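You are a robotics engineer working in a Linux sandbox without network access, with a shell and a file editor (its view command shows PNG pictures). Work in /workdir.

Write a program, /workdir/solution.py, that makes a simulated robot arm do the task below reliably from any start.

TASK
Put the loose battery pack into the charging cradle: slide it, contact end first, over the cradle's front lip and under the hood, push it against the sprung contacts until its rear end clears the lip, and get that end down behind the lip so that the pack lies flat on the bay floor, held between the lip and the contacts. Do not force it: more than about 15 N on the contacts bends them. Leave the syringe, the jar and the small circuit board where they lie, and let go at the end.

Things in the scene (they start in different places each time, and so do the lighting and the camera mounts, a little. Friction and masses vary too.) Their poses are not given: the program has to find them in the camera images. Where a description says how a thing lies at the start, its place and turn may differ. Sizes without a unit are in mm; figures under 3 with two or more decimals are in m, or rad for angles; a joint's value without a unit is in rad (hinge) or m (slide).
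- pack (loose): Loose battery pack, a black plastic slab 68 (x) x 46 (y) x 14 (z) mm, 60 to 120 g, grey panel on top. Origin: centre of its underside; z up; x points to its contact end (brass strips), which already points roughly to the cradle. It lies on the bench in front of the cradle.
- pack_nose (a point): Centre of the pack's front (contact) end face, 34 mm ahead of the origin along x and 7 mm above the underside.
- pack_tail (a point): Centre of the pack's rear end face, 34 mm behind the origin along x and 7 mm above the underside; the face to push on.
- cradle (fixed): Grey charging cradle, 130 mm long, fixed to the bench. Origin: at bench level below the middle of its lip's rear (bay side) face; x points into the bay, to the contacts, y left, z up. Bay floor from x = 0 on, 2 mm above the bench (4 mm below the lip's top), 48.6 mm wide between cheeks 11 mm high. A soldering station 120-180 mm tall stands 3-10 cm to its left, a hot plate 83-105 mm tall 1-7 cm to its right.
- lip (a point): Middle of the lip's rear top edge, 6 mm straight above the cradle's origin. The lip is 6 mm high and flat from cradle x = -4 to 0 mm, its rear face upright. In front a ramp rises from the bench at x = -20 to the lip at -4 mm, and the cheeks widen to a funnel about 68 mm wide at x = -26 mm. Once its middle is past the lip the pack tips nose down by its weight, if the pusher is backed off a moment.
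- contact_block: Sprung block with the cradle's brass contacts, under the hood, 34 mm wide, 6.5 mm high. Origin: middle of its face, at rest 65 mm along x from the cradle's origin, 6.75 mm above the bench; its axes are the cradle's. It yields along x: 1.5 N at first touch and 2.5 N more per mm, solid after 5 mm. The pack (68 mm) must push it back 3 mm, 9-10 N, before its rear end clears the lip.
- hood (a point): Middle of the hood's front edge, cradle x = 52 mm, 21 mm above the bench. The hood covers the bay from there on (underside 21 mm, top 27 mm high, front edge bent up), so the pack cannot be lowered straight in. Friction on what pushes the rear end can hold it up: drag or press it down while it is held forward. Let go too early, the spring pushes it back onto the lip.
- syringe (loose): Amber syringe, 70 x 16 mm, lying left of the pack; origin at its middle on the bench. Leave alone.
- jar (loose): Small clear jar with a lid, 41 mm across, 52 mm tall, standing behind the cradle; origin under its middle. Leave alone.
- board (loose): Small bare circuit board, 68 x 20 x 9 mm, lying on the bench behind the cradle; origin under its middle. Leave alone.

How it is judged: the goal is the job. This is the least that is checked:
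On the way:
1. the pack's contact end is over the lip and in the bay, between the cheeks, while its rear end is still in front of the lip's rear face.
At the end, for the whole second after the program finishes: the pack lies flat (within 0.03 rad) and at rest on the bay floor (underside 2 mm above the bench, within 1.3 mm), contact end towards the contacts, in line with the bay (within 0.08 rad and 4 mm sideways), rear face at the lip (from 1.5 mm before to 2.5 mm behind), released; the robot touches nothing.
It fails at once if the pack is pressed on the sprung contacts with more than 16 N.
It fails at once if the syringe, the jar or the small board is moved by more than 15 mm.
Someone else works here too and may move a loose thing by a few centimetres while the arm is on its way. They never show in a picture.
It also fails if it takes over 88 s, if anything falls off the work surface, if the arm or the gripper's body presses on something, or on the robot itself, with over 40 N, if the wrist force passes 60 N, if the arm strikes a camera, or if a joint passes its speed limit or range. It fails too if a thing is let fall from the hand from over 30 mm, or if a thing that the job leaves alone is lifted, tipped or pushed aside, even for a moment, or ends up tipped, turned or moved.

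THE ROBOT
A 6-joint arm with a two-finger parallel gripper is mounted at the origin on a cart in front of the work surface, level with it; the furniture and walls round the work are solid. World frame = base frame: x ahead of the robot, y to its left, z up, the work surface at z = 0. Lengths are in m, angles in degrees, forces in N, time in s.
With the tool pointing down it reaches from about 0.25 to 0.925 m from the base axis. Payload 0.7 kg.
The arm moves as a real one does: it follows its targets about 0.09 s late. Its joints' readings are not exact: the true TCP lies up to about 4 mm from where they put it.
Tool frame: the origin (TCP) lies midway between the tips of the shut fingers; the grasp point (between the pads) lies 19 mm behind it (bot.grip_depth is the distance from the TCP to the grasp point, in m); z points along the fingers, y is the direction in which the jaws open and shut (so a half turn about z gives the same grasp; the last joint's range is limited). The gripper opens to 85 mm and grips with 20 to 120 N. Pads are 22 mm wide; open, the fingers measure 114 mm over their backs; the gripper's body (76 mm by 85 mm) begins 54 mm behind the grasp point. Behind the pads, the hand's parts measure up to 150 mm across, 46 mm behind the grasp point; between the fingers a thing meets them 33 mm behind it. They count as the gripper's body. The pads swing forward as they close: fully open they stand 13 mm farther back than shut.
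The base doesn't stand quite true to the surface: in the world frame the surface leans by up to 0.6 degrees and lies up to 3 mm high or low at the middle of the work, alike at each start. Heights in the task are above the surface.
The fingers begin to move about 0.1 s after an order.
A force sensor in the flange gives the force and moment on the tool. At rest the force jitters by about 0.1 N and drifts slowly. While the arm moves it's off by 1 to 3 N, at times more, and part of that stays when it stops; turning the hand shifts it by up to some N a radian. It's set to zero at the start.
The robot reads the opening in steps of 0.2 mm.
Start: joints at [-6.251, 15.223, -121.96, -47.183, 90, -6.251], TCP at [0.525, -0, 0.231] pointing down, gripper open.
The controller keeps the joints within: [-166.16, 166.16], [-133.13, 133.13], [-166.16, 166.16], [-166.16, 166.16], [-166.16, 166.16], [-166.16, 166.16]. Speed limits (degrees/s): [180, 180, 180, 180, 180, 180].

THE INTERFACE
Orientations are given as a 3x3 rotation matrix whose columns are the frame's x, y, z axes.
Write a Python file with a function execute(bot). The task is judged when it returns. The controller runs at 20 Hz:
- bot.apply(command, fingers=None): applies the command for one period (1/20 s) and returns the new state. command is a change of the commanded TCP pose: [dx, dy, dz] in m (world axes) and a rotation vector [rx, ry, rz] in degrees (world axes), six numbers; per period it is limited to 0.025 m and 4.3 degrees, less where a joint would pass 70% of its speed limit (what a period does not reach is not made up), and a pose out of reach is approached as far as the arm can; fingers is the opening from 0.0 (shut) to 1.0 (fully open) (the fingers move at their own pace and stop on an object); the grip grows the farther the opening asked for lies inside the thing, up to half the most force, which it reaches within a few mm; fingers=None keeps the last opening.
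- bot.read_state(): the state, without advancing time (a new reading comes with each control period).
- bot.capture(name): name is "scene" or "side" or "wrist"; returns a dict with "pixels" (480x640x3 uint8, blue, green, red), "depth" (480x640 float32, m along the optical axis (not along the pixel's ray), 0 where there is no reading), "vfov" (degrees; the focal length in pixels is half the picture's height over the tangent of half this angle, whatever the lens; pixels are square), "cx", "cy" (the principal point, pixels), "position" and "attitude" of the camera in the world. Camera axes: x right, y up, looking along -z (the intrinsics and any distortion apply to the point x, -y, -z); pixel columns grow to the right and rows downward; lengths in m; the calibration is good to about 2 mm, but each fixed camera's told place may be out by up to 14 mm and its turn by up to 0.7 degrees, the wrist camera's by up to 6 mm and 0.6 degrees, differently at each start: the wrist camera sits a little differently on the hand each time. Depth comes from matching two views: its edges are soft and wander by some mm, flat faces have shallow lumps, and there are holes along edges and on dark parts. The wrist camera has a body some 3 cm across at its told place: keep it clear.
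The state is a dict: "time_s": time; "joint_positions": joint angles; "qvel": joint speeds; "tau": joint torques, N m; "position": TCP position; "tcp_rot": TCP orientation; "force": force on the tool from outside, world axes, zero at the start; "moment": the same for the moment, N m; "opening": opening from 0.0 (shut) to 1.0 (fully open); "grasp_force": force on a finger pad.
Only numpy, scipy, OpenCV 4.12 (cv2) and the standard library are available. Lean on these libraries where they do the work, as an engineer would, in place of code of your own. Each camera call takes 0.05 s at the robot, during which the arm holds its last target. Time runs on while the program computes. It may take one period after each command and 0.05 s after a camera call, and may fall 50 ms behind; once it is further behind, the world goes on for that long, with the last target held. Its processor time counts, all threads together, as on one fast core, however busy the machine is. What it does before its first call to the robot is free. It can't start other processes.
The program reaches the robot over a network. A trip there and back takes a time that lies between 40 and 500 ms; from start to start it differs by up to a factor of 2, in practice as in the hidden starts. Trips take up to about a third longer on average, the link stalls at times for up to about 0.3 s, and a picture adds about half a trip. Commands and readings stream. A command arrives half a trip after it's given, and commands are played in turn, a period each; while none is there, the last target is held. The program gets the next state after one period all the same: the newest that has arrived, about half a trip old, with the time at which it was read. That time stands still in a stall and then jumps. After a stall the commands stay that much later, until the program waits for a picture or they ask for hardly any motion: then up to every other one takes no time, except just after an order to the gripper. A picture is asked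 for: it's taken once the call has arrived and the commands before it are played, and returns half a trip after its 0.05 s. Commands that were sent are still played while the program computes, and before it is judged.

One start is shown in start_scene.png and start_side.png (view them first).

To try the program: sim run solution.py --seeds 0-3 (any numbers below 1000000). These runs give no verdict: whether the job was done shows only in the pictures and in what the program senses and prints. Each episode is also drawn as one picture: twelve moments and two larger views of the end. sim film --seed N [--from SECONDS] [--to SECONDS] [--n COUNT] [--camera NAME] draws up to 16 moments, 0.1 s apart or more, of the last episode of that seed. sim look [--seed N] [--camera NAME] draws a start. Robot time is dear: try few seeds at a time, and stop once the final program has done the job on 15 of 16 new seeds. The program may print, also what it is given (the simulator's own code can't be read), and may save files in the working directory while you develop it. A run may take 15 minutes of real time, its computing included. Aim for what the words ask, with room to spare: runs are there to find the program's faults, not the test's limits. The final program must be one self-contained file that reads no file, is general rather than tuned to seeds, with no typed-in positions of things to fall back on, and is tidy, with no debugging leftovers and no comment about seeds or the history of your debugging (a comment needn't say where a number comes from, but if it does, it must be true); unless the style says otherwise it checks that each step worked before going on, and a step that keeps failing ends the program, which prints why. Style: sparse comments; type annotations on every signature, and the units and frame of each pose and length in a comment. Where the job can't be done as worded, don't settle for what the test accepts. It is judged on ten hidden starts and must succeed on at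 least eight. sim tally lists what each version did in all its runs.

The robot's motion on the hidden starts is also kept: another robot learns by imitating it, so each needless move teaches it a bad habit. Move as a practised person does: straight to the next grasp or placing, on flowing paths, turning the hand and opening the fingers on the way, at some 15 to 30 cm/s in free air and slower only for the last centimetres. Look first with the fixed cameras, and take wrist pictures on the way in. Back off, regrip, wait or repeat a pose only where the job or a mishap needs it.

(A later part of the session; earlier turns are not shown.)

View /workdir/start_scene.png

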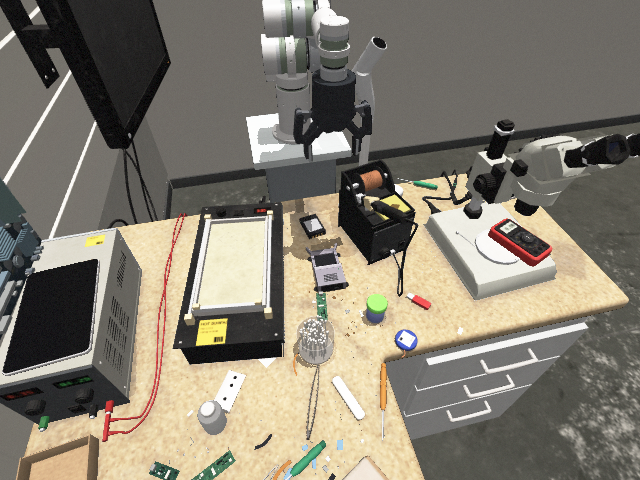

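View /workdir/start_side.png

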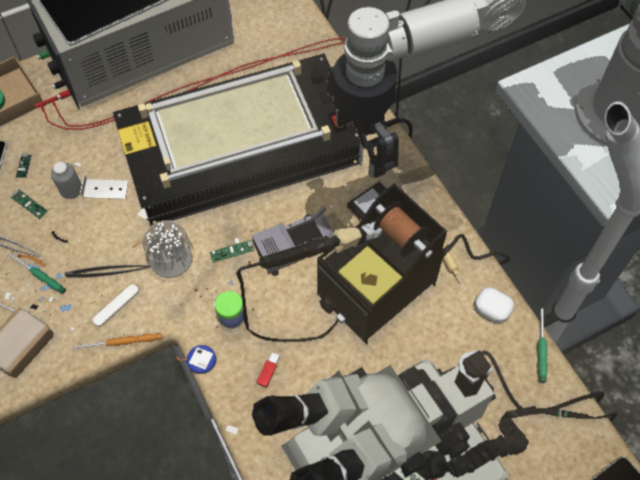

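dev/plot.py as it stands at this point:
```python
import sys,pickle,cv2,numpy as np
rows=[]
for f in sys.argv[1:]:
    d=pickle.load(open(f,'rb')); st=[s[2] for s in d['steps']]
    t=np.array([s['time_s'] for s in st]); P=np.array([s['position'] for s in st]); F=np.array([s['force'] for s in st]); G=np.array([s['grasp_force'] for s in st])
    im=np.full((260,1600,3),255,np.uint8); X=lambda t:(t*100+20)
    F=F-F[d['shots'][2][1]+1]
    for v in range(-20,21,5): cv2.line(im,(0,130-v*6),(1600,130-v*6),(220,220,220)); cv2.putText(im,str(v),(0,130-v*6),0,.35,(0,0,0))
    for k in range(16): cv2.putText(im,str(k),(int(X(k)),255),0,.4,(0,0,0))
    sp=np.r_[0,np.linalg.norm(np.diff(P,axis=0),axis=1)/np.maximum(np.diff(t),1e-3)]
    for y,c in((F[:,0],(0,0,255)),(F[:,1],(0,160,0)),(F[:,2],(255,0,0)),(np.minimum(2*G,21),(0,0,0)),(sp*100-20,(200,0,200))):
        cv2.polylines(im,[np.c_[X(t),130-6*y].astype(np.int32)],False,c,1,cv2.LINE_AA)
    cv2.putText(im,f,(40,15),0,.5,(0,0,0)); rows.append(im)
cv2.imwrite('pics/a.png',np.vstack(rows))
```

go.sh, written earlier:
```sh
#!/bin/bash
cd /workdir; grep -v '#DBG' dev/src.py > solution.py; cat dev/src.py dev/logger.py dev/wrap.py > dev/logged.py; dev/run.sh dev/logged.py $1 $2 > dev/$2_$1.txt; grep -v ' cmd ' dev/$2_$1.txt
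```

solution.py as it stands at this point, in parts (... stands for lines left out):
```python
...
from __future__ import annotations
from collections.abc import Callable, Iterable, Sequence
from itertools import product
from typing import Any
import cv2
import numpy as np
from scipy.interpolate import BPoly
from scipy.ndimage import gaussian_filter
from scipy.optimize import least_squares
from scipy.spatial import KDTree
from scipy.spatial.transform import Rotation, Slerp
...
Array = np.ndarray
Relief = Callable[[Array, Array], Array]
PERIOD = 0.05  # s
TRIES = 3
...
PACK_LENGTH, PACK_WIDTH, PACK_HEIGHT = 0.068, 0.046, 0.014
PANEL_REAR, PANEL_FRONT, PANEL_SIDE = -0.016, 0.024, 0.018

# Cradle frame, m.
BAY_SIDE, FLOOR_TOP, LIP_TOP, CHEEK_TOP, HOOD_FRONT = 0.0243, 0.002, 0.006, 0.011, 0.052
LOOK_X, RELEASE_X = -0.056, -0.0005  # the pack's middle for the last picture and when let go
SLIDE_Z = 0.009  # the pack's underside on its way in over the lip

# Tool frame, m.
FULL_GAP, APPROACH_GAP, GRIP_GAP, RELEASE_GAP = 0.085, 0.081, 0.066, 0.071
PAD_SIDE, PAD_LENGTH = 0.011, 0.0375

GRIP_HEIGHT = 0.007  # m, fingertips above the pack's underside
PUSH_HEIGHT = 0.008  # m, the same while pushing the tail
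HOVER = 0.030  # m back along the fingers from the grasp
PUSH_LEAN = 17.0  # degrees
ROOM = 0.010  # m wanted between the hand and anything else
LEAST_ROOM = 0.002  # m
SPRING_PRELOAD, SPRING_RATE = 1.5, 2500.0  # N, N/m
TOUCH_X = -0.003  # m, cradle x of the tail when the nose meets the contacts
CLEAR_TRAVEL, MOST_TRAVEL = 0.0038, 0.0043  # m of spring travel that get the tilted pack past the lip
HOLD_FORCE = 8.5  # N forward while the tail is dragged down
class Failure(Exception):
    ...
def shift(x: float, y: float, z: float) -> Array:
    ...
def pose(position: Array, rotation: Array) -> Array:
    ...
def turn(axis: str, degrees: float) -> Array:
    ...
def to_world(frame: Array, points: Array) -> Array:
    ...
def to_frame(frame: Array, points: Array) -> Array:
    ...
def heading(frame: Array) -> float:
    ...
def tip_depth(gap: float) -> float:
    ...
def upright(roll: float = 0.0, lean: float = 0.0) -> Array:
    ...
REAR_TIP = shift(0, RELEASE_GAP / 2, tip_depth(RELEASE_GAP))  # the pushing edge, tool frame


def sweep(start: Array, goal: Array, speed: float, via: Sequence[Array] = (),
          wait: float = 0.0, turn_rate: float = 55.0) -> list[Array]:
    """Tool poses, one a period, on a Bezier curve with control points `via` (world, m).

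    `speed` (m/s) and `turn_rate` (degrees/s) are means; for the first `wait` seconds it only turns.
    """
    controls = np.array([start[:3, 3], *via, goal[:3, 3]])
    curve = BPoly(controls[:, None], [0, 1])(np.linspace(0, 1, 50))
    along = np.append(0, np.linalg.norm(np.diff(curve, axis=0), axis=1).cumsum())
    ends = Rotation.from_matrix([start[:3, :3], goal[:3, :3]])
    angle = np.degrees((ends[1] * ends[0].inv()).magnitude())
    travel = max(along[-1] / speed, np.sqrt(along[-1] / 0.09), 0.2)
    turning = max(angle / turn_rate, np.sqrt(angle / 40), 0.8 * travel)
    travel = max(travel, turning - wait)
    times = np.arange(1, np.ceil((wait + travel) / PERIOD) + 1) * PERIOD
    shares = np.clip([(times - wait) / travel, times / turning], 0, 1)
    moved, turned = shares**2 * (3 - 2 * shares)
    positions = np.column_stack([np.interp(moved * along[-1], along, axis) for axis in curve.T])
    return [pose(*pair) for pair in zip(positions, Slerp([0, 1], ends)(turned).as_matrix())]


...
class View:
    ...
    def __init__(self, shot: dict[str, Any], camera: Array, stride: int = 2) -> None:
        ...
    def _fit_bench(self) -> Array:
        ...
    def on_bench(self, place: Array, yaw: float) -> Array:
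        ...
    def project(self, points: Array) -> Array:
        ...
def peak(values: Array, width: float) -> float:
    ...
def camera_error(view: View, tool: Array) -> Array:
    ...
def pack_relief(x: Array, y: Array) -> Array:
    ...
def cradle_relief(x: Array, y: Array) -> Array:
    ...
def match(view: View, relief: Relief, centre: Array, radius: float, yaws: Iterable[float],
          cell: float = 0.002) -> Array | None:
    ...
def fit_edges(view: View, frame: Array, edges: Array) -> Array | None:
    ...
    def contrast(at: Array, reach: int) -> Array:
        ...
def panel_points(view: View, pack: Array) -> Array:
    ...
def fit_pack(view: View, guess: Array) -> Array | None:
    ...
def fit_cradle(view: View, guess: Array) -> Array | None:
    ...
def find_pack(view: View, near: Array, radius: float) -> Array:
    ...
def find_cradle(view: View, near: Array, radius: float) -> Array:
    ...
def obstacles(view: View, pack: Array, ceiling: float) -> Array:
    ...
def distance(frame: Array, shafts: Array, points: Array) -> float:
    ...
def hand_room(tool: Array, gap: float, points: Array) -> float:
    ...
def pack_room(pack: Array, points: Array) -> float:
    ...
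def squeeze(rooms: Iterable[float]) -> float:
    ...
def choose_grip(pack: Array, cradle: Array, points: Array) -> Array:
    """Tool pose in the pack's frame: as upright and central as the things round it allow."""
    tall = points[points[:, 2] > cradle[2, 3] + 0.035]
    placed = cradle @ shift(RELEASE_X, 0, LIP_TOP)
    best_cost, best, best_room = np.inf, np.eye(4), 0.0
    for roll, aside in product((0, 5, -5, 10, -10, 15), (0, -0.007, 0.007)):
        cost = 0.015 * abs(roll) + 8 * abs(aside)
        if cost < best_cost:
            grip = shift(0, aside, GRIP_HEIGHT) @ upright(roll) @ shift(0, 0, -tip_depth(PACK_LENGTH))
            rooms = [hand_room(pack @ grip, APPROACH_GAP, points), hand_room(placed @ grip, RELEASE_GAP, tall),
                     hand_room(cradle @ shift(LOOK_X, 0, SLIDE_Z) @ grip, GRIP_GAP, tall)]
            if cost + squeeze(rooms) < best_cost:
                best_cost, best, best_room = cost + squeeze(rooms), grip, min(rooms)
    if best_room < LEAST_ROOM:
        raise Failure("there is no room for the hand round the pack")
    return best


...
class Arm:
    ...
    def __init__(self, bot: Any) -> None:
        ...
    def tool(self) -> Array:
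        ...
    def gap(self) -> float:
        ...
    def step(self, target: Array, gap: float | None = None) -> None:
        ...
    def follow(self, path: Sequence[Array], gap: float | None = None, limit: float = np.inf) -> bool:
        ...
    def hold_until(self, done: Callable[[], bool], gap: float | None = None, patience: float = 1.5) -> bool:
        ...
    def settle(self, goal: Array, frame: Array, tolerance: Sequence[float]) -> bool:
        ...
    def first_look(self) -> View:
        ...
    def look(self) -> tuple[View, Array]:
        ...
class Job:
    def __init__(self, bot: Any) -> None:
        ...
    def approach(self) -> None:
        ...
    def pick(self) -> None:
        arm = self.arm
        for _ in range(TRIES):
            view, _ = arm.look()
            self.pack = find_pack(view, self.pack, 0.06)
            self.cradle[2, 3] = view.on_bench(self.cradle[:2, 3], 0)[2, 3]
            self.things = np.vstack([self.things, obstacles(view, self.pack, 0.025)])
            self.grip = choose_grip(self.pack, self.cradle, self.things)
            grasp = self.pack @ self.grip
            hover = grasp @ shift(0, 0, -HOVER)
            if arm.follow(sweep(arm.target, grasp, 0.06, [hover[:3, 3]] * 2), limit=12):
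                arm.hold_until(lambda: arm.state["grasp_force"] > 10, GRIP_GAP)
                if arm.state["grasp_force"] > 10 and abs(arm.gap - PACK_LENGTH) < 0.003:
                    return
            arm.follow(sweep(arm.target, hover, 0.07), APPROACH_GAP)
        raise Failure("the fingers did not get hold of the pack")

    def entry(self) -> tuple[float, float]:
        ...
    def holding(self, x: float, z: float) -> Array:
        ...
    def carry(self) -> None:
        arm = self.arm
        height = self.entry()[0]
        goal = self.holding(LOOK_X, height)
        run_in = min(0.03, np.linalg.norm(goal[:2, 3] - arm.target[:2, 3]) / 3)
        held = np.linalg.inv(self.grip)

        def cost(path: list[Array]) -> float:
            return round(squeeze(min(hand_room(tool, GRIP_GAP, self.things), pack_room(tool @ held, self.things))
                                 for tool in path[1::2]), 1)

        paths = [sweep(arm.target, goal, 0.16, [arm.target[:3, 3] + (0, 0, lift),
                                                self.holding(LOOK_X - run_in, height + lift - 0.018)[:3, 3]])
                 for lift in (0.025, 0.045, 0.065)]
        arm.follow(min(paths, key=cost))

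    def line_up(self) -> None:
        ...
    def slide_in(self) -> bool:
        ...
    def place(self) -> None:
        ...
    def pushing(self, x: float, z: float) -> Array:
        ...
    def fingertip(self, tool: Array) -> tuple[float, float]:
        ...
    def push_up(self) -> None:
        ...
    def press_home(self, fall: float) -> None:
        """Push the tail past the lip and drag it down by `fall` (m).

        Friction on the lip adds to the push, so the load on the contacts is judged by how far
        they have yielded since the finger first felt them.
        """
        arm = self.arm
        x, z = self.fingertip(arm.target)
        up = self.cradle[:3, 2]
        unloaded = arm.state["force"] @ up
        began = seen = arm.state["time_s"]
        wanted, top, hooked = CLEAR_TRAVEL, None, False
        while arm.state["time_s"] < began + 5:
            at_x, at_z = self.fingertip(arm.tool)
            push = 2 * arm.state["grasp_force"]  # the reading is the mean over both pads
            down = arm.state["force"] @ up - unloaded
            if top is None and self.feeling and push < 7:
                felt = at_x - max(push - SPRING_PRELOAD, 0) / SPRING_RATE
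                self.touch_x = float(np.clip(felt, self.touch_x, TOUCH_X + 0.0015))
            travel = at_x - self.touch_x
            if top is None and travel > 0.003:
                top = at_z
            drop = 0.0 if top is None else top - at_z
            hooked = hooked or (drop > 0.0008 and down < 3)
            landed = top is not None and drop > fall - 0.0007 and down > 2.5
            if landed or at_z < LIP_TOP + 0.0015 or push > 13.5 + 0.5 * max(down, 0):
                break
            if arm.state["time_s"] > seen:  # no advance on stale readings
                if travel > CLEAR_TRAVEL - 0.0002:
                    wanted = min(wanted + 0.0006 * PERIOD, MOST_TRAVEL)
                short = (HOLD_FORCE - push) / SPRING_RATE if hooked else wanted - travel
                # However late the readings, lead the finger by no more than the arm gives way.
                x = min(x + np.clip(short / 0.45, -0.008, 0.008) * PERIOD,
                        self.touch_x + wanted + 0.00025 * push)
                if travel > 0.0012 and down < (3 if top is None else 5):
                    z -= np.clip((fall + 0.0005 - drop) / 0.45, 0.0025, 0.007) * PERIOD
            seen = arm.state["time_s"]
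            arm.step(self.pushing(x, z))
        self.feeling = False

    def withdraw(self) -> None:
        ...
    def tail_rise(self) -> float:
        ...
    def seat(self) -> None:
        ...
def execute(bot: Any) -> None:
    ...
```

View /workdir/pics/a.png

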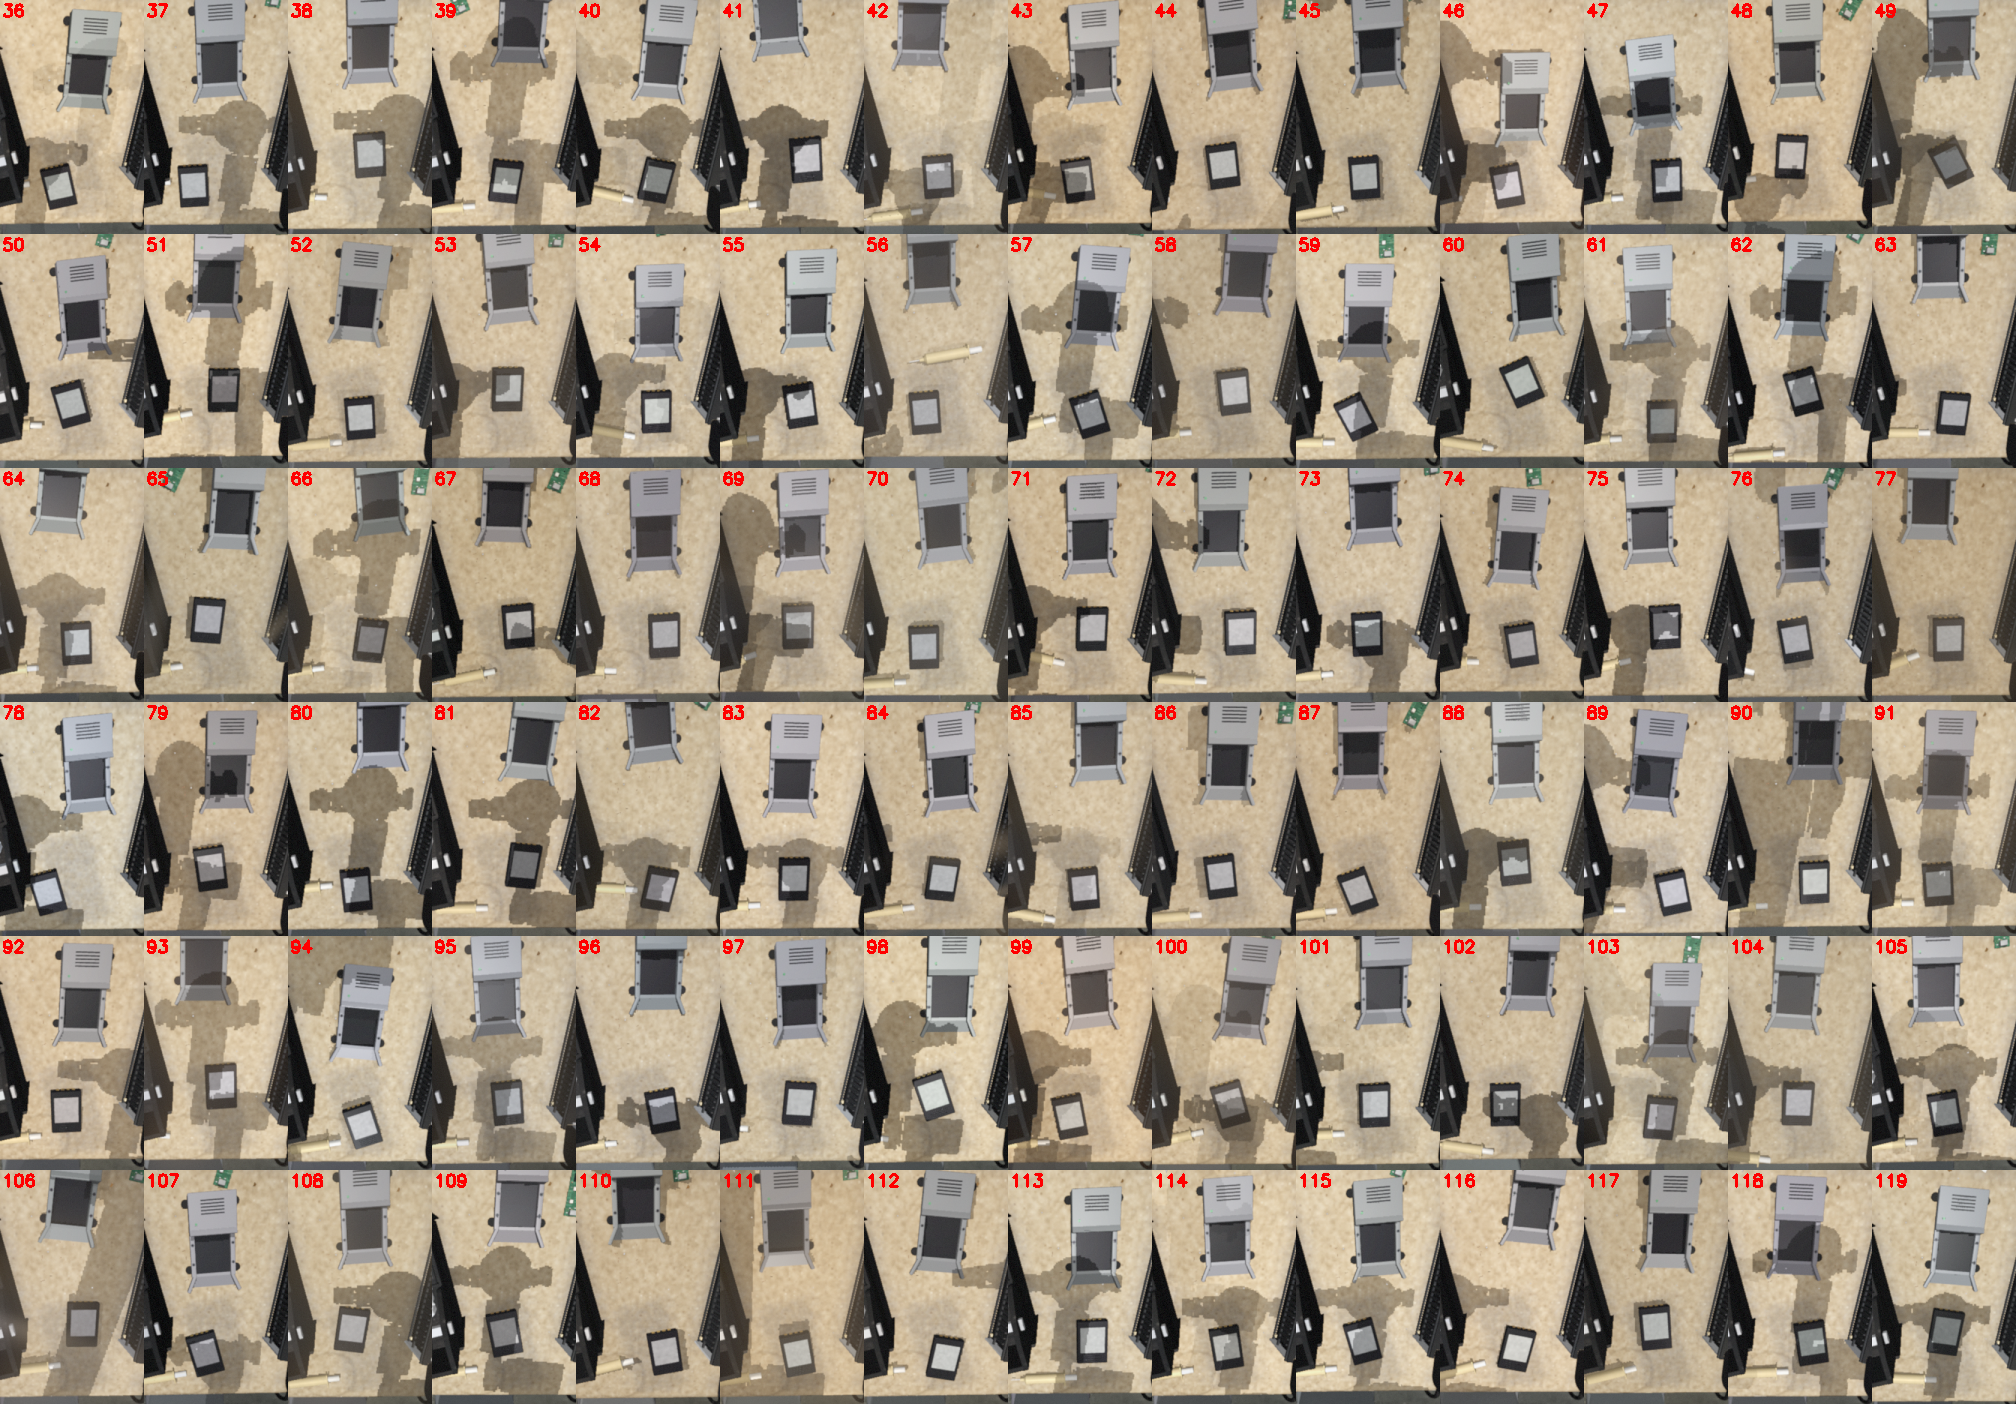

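```bash
cd /workdir; python3 - <<'E'
s=open('dev/src.py').read()
def rep(a,b):
    global s
    assert a in s,a
    s=s.replace(a,b)
rep("0.085, 0.081, 0.066, 0.071","0.085, 0.081, 0.0665, 0.071")
rep('''                arm.hold_until(lambda: arm.state["grasp_force"] > 10, GRIP_GAP)
''','''                for gap in (0.074, 0.070, 0.069, 0.068, 0.0673):  # meet the pack gently
                    arm.step(grasp, gap)
                arm.hold_until(lambda: arm.state["grasp_force"] > 10, GRIP_GAP)
''')
rep("np.clip((fall + 0.0005 - drop) / 0.45, 0.0025, 0.007)","np.clip((fall - 0.0003 - drop) / 0.45, 0.002, 0.007)")
rep("(0, 5, -5, 10, -10, 15)","(0, 5, -5, 10, -10, 15, -15, 20, -20)")
rep("`speed` (m/s) and `turn_rate` (degrees/s) are means; for the first `wait` seconds it only turns.",
    "`speed` (m/s) and `turn_rate` (degrees/s) are means. Travel begins `wait` seconds after the\n    turn does, or before it if `wait` is negative.")
rep('''    travel = max(travel, turning - wait)
    times = np.arange(1, np.ceil((wait + travel) / PERIOD) + 1) * PERIOD
    shares = np.clip([(times - wait) / travel, times / turning], 0, 1)
''','''    travel = max(travel, turning - wait)
    times = np.arange(min(wait, 0), wait + travel, PERIOD) + PERIOD
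    shares = np.clip([(times - wait) / travel, times / turning], 0, 1)
''')
rep('''            return round(squeeze(min(hand_room(tool, GRIP_GAP, self.things), pack_room(tool @ held, self.things))
                                 for tool in path[1::2]), 1)
''','''            return len(path) / 50 + squeeze(min(hand_room(tool, GRIP_GAP, self.things), pack_room(tool @ held, self.things))
                                 for tool in path[1::2])
''')
rep('''height + lift - 0.018)[:3, 3]])
''','''height + lift - 0.018)[:3, 3]], wait=-0.2)
''')
open('dev/src.py','w').write(s)
E
dev/go.sh 78,59,49,111,66,47 d; python3 dev/plot.py data/d_*.pkl
```

View /workdir/pics/a.png

```text
seed 78: ran (12.48 s, 0.16 s of it while the program computed)
  peaks (forces smoothed over 0.04 s; joint_speed as a share of its limit): {'wrist_N': 11.52, 'joint_speed': 0.39}; upsets: ['pack was moved 18 mm at 1.4 s']
  printed:
    cradle [ 0.5642 -0.0522 -0.0007] 5.611146759088619 cam [-0.0046  0.005  -0.0005]
    pack [0.4192 0.0031 0.0004] 16.151024672882027 grip [-0.      0.0083 -0.0004] 0.17364817766693033 path [False, True, False] 0.0034296903759241104
    pack [ 0.4056 -0.0077  0.0018] 16.00194187373888 grip [-0.     -0.     -0.0005] -2.719262146893782e-32 0.013031769543886185
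    entry (0.009, -0.056) carry [0.5333678501008813, 0.5162033525548898, 0.5515018688419833]
    in hand [ 0.1857 -0.5362 -0.3532] 0.20844382492121144 cradle change [-0.0443 -0.5963 -0.4046] -0.14623713892920787
    placed [-1.3487 -0.1776  7.1298]
    room 0.022432569414377213
    heights [0.122  0.2281] touch -0.0031204541891674533
    The pack is seated.
seed 59: ran (12.98 s, 0.14 s of it while the program computed)
  peaks (forces smoothed over 0.04 s; joint_speed as a share of its limit): {'wrist_N': 12.61, 'joint_speed': 0.37}; upsets: ['pack was moved 15 mm at 1.7 s']
  printed:
    cradle [ 0.5394 -0.0314 -0.0015] -0.2861875415092517 cam [ 0.001  -0.0002  0.0007]
    pack [ 0.4255 -0.0209 -0.0002] 26.902458262193054 grip [-0.     -0.007  -0.0005] -2.719262146893782e-32 path [False, True, False] 0.011853812262415886
    pack [ 0.4241 -0.0363  0.0016] 26.8388911020222 grip [-0.     -0.     -0.0005] -2.719262146893782e-32 0.019950974732637405
    entry (0.009, -0.056) carry [0.4279338282506266, 0.42469186430796413, 0.463757923110927]
    in hand [ 0.2803 -0.3426  0.1835] 0.08056202058755105 cradle change [ 1.2722 -1.169   0.0599] 0.19560936305088944
    placed [-0.5106 -0.0233  7.0419]
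    room 0.027094855904579163
    heights [0.352  0.4232] touch -0.003265412512985114
    The pack is seated.
seed 49: ran (12.42 s, 0.13 s of it while the program computed)
  peaks (forces smoothed over 0.04 s; joint_speed as a share of its limit): {'wrist_N': 12.02, 'joint_speed': 0.35}; upsets: ['pack was moved 26 mm at 1.1 s']
  printed:
    cradle [ 0.6059 -0.0399 -0.0023] 2.7324496141298393 cam [ 0.0016  0.0032 -0.0012]
    pack [ 0.4581 -0.0453 -0.0009] 27.95139026043201 grip [-0.     -0.     -0.0005] -2.719262146893782e-32 path [True, False, False] 0.012875577434897423
    pack [ 0.4658 -0.0202  0.0015] 28.088839417187874 grip [-0.     -0.0063 -0.0005] 0.08715574274765818 0.011870772577822208
    entry (0.009, -0.056) carry [0.42080098121591397, 0.46141661408246587, 0.5014111230943128]
    in hand [ 0.0697 -0.1741 -0.2165] 0.10073889349293512 cradle change [ 0.8366 -0.8645  0.1195] 0.14292528298998297
    placed [-1.5681 -1.2688  6.4058]
    room 0.041404105722904205
    heights [0.2554 0.3016] touch -0.0034775611196795264
    The pack is seated.
seed 111: ran (12.51 s, 0.15 s of it while the program computed)
  peaks (forces smoothed over 0.04 s; joint_speed as a share of its limit): {'wrist_N': 14.47, 'joint_speed': 0.4}
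  printed:
    cradle [ 0.5827 -0.0236  0.0004] 3.3777651111491083 cam [-0.0021  0.002  -0.0018]
    pack [ 0.4286 -0.0455  0.0005] 12.265335605986305 grip [-0.     -0.     -0.0005] -2.719262146893782e-32 path [True, False, False] 0.01193285919725895
    pack [ 0.4273 -0.0447  0.0019] 12.187959027716204 grip [-0.     -0.     -0.0005] -2.719262146893782e-32 0.02774309739470482
    entry (0.009, -0.056) carry [0.46697159322509546, 0.4883323597137141, 0.528738319989618]
    in hand [ 0.0397  0.1046 -0.054 ] 0.32607990582907487 cradle change [-1.3302 -0.2907 -0.5207] -0.16809858907934316
    placed [-1.1179  0.0012  7.0531]
    room 0.027456486597657204
    heights [-0.0002  0.1449] touch -0.002532612189002703
    The pack is seated.
seed 66: ran (13.21 s, 0.11 s of it while the program computed)
  peaks (forces smoothed over 0.04 s; joint_speed as a share of its limit): {'wrist_N': 25.46, 'joint_speed': 0.41}; upsets: ['pack was moved 17 mm at 1.3 s']
  printed:
    cradle [ 0.6221 -0.0642 -0.002 ] 6.537184702718154 cam [-0.0007 -0.0038  0.001 ]
    pack [ 0.4444 -0.058  -0.0012] -6.031282225309842 grip [-0.      0.007  -0.0005] -2.719262146893782e-32 path [True, False, False] 0.018778422847390175
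    pack [ 0.455  -0.0726  0.0013] -6.039969154028436 grip [-0.      0.0063 -0.0005] -0.08715574274765818 0.008669622242450714
    entry (0.009, -0.056) carry [0.4930653995955809, 0.5406676835170984, 0.5682911826402269]
    in hand [0.0978 0.0318 0.1187] 0.05847871852679408 cradle change [-0.4745 -1.0394 -0.6791] 0.12688151979255835
    placed [-1.5401  0.037   7.0712]
    room 0.017411090433597565
    heights [0.109  0.2839] touch -0.0031709638635024416
    The pack is seated.
seed 47: ran (12.39 s, 0.12 s of it while the program computed)
  peaks (forces smoothed over 0.04 s; joint_speed as a share of its limit): {'wrist_N': 12.76, 'joint_speed': 0.39}
  printed:
    cradle [ 0.5311 -0.0335  0.0004] 6.894714358318822 cam [ 0.0015 -0.0002  0.002 ]
    pack [ 0.4296 -0.0564  0.0012] 4.271028909904709 grip [-0.     -0.     -0.0005] -2.719262146893782e-32 path [True, False, False] 0.015900300815701485
    pack [ 0.4295 -0.0532  0.0014] 4.2423364760338975 grip [-0.     -0.     -0.0005] -2.719262146893782e-32 0.019142545759677887
    entry (0.009, -0.056) carry [0.4236528148936429, 0.5433871902218205, 0.5721840662665716]
    in hand [-0.3132 -0.1125  0.0309] 0.04395007235603262 cradle change [ 1.232   2.6837 -0.0688] -0.17501326549479668
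    placed [-0.7721 -0.1389  7.0766]
    room 0.024249926209449768
    heights [0.2842 0.328 ] touch -0.0027865510357490625
    The pack is seated.
seed 47 drawn, picture: /workdir/pics/film_22_47.png
seed 49 drawn, picture: /workdir/pics/film_22_49.png
seed 59 drawn, picture: /workdir/pics/film_22_59.png
seed 66 drawn, picture: /workdir/pics/film_22_66.png
seed 78 drawn, picture: /workdir/pics/film_22_78.png
seed 111 drawn, picture: /workdir/pics/film_22_111.png
6 run
```

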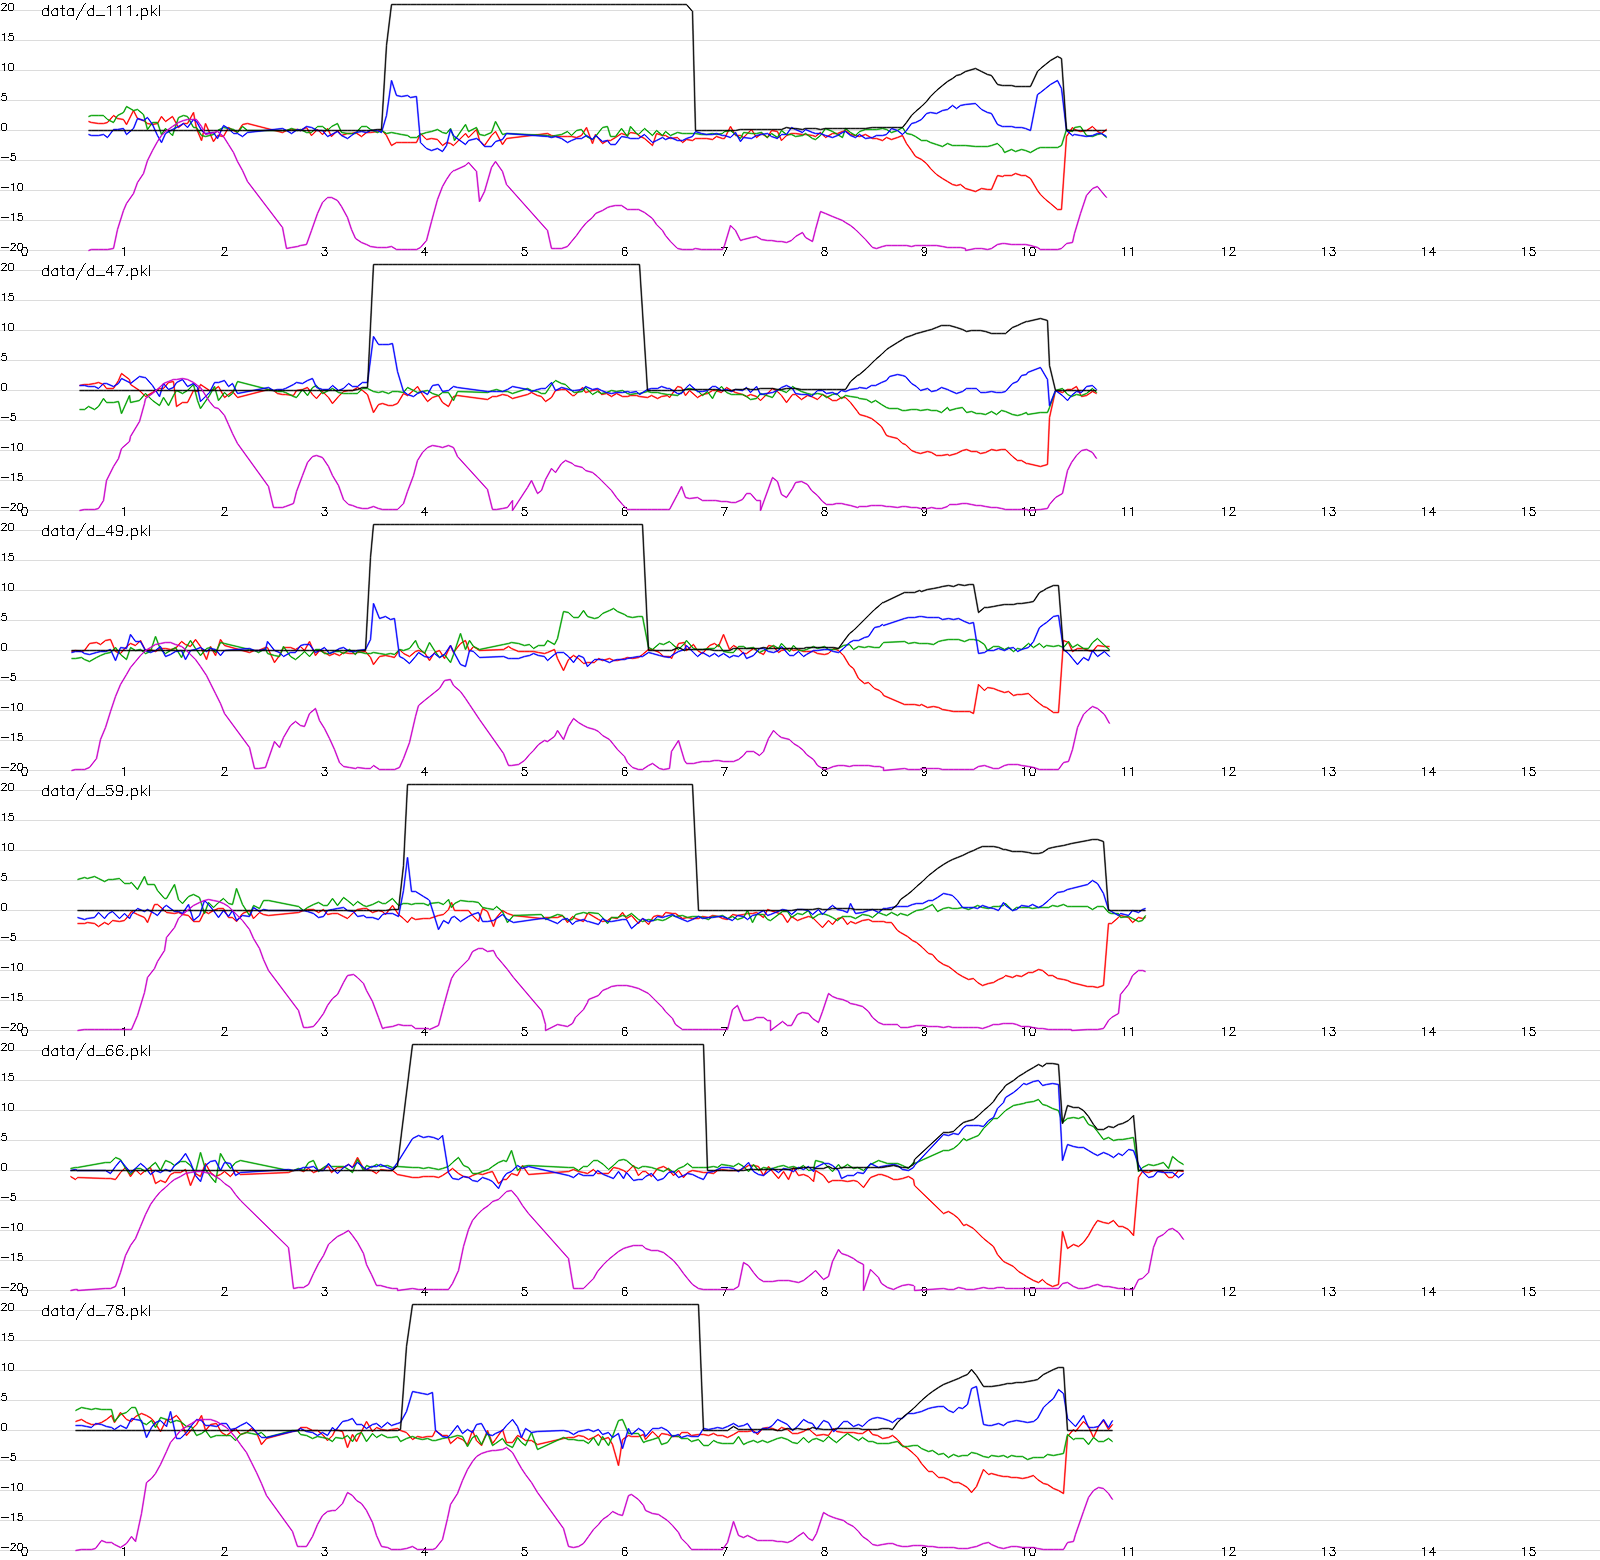

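```bash
cd /workdir; awk '/^seed 66: /{p=1} /^seed 47: /{p=0} p&&/ cmd /' dev/d_*.txt; python3 - <<'E'
import pickle,numpy as np
np.set_printoptions(precision=2,suppress=True,linewidth=200,floatmode='fixed')
d=pickle.load(open('data/d_66.pkl','rb'))
for i,(c,f,s) in enumerate(d['steps']):
    if s['time_s']>6.8 and i%3==0: print(i,'%.2f'%s['time_s'],s['joint_positions'],s['position']*1e3,s['force'],s['tau'])
E
```

```text
      8.43 cmd -5.00 14.00 at -9.10 14.82 c -4.60 drop 0.00 push 0.44 down 0.00 False
      8.51 cmd -5.00 14.00 at -6.72 14.73 c -2.22 drop 0.00 push 0.46 down 1.70 False
      8.58 cmd -4.60 14.00 at -5.21 14.67 c -0.71 drop 0.00 push 0.47 down 0.97 False
      8.62 cmd -4.20 14.00 at -4.85 14.64 c -0.35 drop 0.00 push 0.49 down 1.08 False
      8.68 cmd -3.80 14.00 at -4.65 14.60 c -0.15 drop 0.00 push 0.59 down 1.32 False
      8.73 cmd -3.40 14.00 at -4.61 14.57 c -0.11 drop 0.00 push 0.68 down 1.51 False
      8.78 cmd -3.00 14.00 at -4.45 14.58 c 0.00 drop 0.00 push 0.66 down 1.25 False
      8.82 cmd -2.60 14.00 at -4.09 14.64 c 0.00 drop 0.00 push 0.43 down 0.65 False
      8.88 cmd -2.20 14.00 at -3.56 14.74 c 0.00 drop 0.00 push 0.39 down 0.55 False
      8.93 cmd -1.80 14.00 at -3.19 14.63 c 0.00 drop 0.00 push 0.89 down 0.93 False
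      8.95 cmd -1.40 14.00 at -3.10 14.59 c 0.07 drop 0.00 push 1.68 down 1.37 False
      8.95 cmd -1.00 14.00 at -3.10 14.59 c 0.07 drop 0.00 push 1.68 down 1.37 False
      8.95 cmd -1.00 14.00 at -3.10 14.59 c 0.07 drop 0.00 push 1.68 down 1.37 False
      8.95 cmd -1.00 14.00 at -3.10 14.59 c 0.07 drop 0.00 push 1.68 down 1.37 False
      8.95 cmd -1.00 14.00 at -3.10 14.59 c 0.07 drop 0.00 push 1.68 down 1.37 False
      9.23 cmd -1.00 14.00 at -2.27 14.38 c 0.90 drop 0.00 push 6.22 down 6.44 False
      9.28 cmd -0.68 14.00 at -2.27 14.38 c 0.90 drop 0.00 push 6.20 down 6.26 False
      9.33 cmd -0.36 14.00 at -2.23 14.37 c 0.94 drop 0.00 push 6.48 down 6.65 False
      9.38 cmd -0.04 14.00 at -2.03 14.36 c 1.15 drop 0.00 push 7.33 down 6.52 False
      9.43 cmd 0.26 14.00 at -1.89 14.34 c 1.28 drop 0.00 push 8.00 down 7.52 False
      9.47 cmd 0.54 14.00 at -1.87 14.34 c 1.30 drop 0.00 push 8.14 down 7.86 False
      9.53 cmd 0.81 14.00 at -1.82 14.33 c 1.35 drop 0.00 push 8.41 down 7.92 False
      9.58 cmd 1.09 14.00 at -1.67 14.32 c 1.50 drop 0.00 push 9.06 down 7.92 False
      9.63 cmd 1.34 14.00 at -1.51 14.30 c 1.66 drop 0.00 push 9.85 down 7.80 False
      9.68 cmd 1.58 14.00 at -1.36 14.28 c 1.81 drop 0.00 push 10.62 down 8.73 False
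      9.73 cmd 1.80 14.00 at -1.22 14.26 c 1.95 drop 0.00 push 11.36 down 9.18 False
      9.78 cmd 2.01 14.00 at -1.09 14.20 c 2.08 drop 0.00 push 12.37 down 10.67 False
      9.83 cmd 2.20 14.00 at -0.89 14.15 c 2.28 drop 0.00 push 13.61 down 11.80 False
      9.86 cmd 2.37 14.00 at -0.82 14.13 c 2.35 drop 0.00 push 14.03 down 12.61 False
      9.93 cmd 2.53 14.00 at -0.62 14.11 c 2.55 drop 0.00 push 14.97 down 13.34 False
      9.98 cmd 2.67 14.00 at -0.48 14.09 c 2.69 drop 0.00 push 15.57 down 14.08 False
      10.03 cmd 2.79 14.00 at -0.36 14.06 c 2.81 drop 0.00 push 16.14 down 14.92 False
      10.07 cmd 2.90 14.00 at -0.28 14.05 c 2.89 drop 0.00 push 16.49 down 14.70 False
      10.13 cmd 3.00 14.00 at -0.15 14.02 c 3.03 drop 0.00 push 17.12 down 15.19 False
      10.18 cmd 3.09 14.00 at -0.05 14.00 c 3.12 drop 0.02 push 17.53 down 15.35 False
      10.22 cmd 3.16 14.00 at 0.06 13.99 c 3.23 drop 0.03 push 17.24 down 14.50 False
      10.27 cmd 3.23 14.00 at 0.18 13.97 c 3.35 drop 0.05 push 17.67 down 14.73 False
      10.32 cmd 3.28 14.00 at 0.29 13.92 c 3.46 drop 0.10 push 17.83 down 14.92 False
      10.38 cmd 3.31 14.00 at 0.38 13.87 c 3.55 drop 0.14 push 17.60 down 14.72 False
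      10.43 cmd 3.34 14.00 at 0.32 13.46 c 3.49 drop 0.55 push 7.78 down 2.10 False
      10.47 cmd 2.57 13.65 at 0.43 12.92 c 3.60 drop 1.10 push 10.77 down 4.65 False
      10.53 cmd 2.60 13.36 at 0.40 12.56 c 3.57 drop 1.46 push 10.38 down 4.35 False
      10.58 cmd 2.63 13.11 at 0.40 12.44 c 3.57 drop 1.58 push 10.41 down 4.23 False
      10.63 cmd 2.66 12.88 at 0.38 12.36 c 3.55 drop 1.66 push 9.87 down 4.23 False
      10.68 cmd 2.69 12.65 at 0.31 12.16 c 3.48 drop 1.86 push 8.86 down 3.80 False
      10.73 cmd 2.73 12.45 at 0.20 11.82 c 3.37 drop 2.19 push 7.53 down 3.28 False
      10.78 cmd 2.54 12.28 at 0.09 11.51 c 3.26 drop 2.51 push 6.68 down 2.92 True
      10.83 cmd 2.33 12.15 at 0.05 11.15 c 3.22 drop 2.86 push 6.82 down 3.49 True
      10.88 cmd 2.36 12.05 at 0.03 10.87 c 3.20 drop 3.15 push 7.25 down 3.09 True
      10.93 cmd 2.42 11.95 at -0.01 10.63 c 3.16 drop 3.38 push 7.01 down 2.63 True
111 6.83 [  -9.16   50.34 -113.39  -74.81   85.55   74.19] [620.74 -59.11   6.82] [ 0.84 -0.12 -1.39] [  6.44 -19.00   9.74  -1.66   0.16   0.53]
114 6.97 [  -9.16   50.34 -113.39  -74.81   85.55   74.19] [620.73 -59.12   6.82] [1.17 0.01 0.32] [  6.38 -19.20   9.69  -1.67   0.10   0.51]
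117 7.13 [  -9.16   50.34 -113.39  -74.81   85.55   74.19] [620.74 -59.12   6.83] [1.22 0.07 0.49] [  5.44 -18.56   8.43  -2.59   0.25   0.47]
120 7.28 [  -9.16   50.43 -113.61  -76.35   86.12   74.08] [624.27 -57.52   9.36] [ 2.08 -0.77  1.50] [ -6.43 -15.95  -0.82  -3.74   0.45  -0.49]
123 7.43 [  -9.43   50.83 -115.02  -80.47   87.61   73.57] [624.64 -54.95  10.90] [ 0.35 -0.07 -0.69] [ -8.03 -15.93   0.01  -3.98   0.51  -0.53]
126 7.58 [ -10.12   51.56 -116.83  -86.12   89.70   72.95] [624.89 -54.61  13.08] [-0.13  0.12 -0.15] [ -7.37 -15.50  -0.10  -3.93   0.57  -0.51]
129 7.73 [ -10.92   52.56 -118.59  -92.15   92.03   72.38] [624.93 -54.53  15.31] [ 1.63  0.14 -0.11] [ -7.06 -15.77   0.11  -3.80   0.55  -0.53]
132 7.88 [ -11.63   53.67 -119.64  -97.08   94.12   71.99] [626.66 -54.81  17.02] [ 0.19 -0.48  0.72] [ -6.41 -17.09   0.62  -3.64   0.58  -0.54]
135 8.03 [ -12.09   54.53 -119.72  -99.61   95.48   71.80] [630.12 -55.44  17.16] [0.39 0.76 1.35] [ -6.40 -18.67   8.08  -3.39   0.56  -0.51]
138 8.18 [ -12.29   54.86 -118.84  -99.54   95.80   71.78] [636.19 -57.70  17.29] [-0.48  0.39  0.17] [ -6.57 -18.09   8.86  -1.42   0.53  -0.39]
141 8.33 [ -12.31   54.99 -117.43  -98.32   95.81   71.78] [644.39 -59.78  17.65] [-0.55 -0.24 -0.69] [ -6.89 -17.75   8.66  -1.68   0.44   0.15]
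144 8.43 [ -12.31   55.08 -116.66  -97.63   95.81   71.79] [648.75 -60.73  17.56] [-1.68 -0.63 -0.40] [ -6.75 -18.09   8.60  -1.71   0.29   0.51]
147 8.62 [ -12.31   55.20 -115.87  -96.94   95.81   71.88] [653.13 -61.69  17.35] [0.48 0.93 0.69] [ -6.60 -18.58   8.27  -1.78   0.07   0.53]
150 8.78 [ -12.31   55.20 -115.78  -96.83   95.81   71.91] [653.55 -61.77  17.26] [-0.27  0.61  0.86] [ -5.82 -17.56   9.17  -1.63  -0.09   0.53]
153 8.93 [ -12.31   55.23 -115.56  -96.65   95.81   71.95] [654.85 -62.05  17.32] [-0.27  0.82  0.53] [ -4.04 -18.31   8.94  -1.70  -0.39   0.48]
156 8.95 [ -12.31   55.24 -115.54  -96.63   95.81   71.96] [654.94 -62.07  17.27] [-1.35  0.59  0.98] [ -3.80 -18.27   9.11  -1.68  -0.41   0.48]
159 9.23 [ -12.31   55.26 -115.35  -96.40   95.80   72.02] [655.81 -62.27  17.02] [-5.90  2.83  6.08] [ -1.66 -17.05  10.82  -1.73  -0.61   0.42]
162 9.38 [ -12.31   55.26 -115.30  -96.32   95.81   72.04] [656.05 -62.30  16.98] [-6.82  3.81  6.17] [ -0.78 -16.21  11.38  -1.92  -0.61   0.37]
165 9.53 [ -12.31   55.26 -115.25  -96.24   95.81   72.06] [656.26 -62.32  16.93] [-8.52  4.93  7.59] [ -0.52 -15.93  12.09  -1.90  -0.69   0.33]
168 9.68 [ -12.31   55.26 -115.14  -96.09   95.82   72.10] [656.74 -62.36  16.85] [-10.78   7.25   8.43] [  0.41 -14.94  12.96  -2.12  -0.70   0.25]
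171 9.83 [ -12.30   55.28 -115.05  -95.98   95.83   72.14] [657.21 -62.40  16.70] [-13.94   9.09  11.52] [  1.18 -15.31  13.83  -2.02  -0.78   0.17]
174 9.98 [ -12.30   55.28 -114.96  -95.86   95.85   72.17] [657.62 -62.41  16.62] [-15.72  10.38  13.82] [  1.78 -14.65  14.63  -2.08  -0.93   0.09]
177 10.13 [ -12.30   55.29 -114.88  -95.76   95.87   72.19] [657.96 -62.40  16.54] [-17.19  10.90  14.94] [  2.28 -14.36  15.24  -2.18  -1.05   0.05]
180 10.27 [ -12.29   55.30 -114.82  -95.69   95.86   72.20] [658.28 -62.32  16.47] [-17.68  10.20  14.48] [  1.88 -14.62  15.29  -2.25  -1.10   0.09]
183 10.43 [ -12.28   55.33 -114.75  -95.57   95.86   72.20] [658.42 -62.27  15.92] [-8.94  7.48  1.80] [  2.02 -18.20  14.70  -3.18  -1.09   0.17]
186 10.58 [ -12.28   55.44 -114.66  -95.47   95.86   72.20] [658.50 -62.27  14.83] [-11.40   8.16   3.94] [  2.16 -19.44  14.27  -3.11  -1.12   0.23]
189 10.73 [ -12.28   55.49 -114.66  -95.48   95.86   72.20] [658.30 -62.26  14.18] [-8.10  6.74  2.97] [  1.60 -18.90  12.60  -4.26  -1.07   0.12]
192 10.88 [ -12.28   55.59 -114.63  -95.48   95.84   72.20] [658.13 -62.29  13.18] [-7.63  4.93  2.76] [  1.73 -19.09  12.56  -4.74  -1.08   0.14]
195 11.03 [ -12.28   55.65 -114.62  -95.55   95.84   72.20] [658.10 -62.29  12.77] [-8.19  4.66  2.62] [  1.38 -19.08  11.68  -4.78  -1.05   0.11]
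198 11.18 [ -12.29   55.67 -114.61  -95.72   95.74   72.19] [658.54 -62.90  13.29] [-0.04 -0.66  1.08] [ -1.02 -30.66   4.42  -3.70  -0.23  -0.16]
201 11.33 [ -12.29   55.03 -115.10  -95.89   95.73   72.09] [657.42 -62.63  18.83] [ 1.22  0.31 -0.85] [ -1.97 -43.46   0.45  -1.53  -0.14  -0.56]
204 11.48 [ -12.29   53.14 -115.94  -94.94   95.73   71.98] [655.07 -62.13  32.68] [ 0.07 -0.29 -0.27] [ -2.97 -39.43   0.43  -1.53   0.14  -0.50]
207 11.63 [ -12.29   51.25 -116.47  -93.68   95.73   71.91] [654.06 -61.90  46.74] [ 1.09  0.45 -0.34] [ -4.29 -34.84   0.55  -1.51   0.42  -0.47]
```

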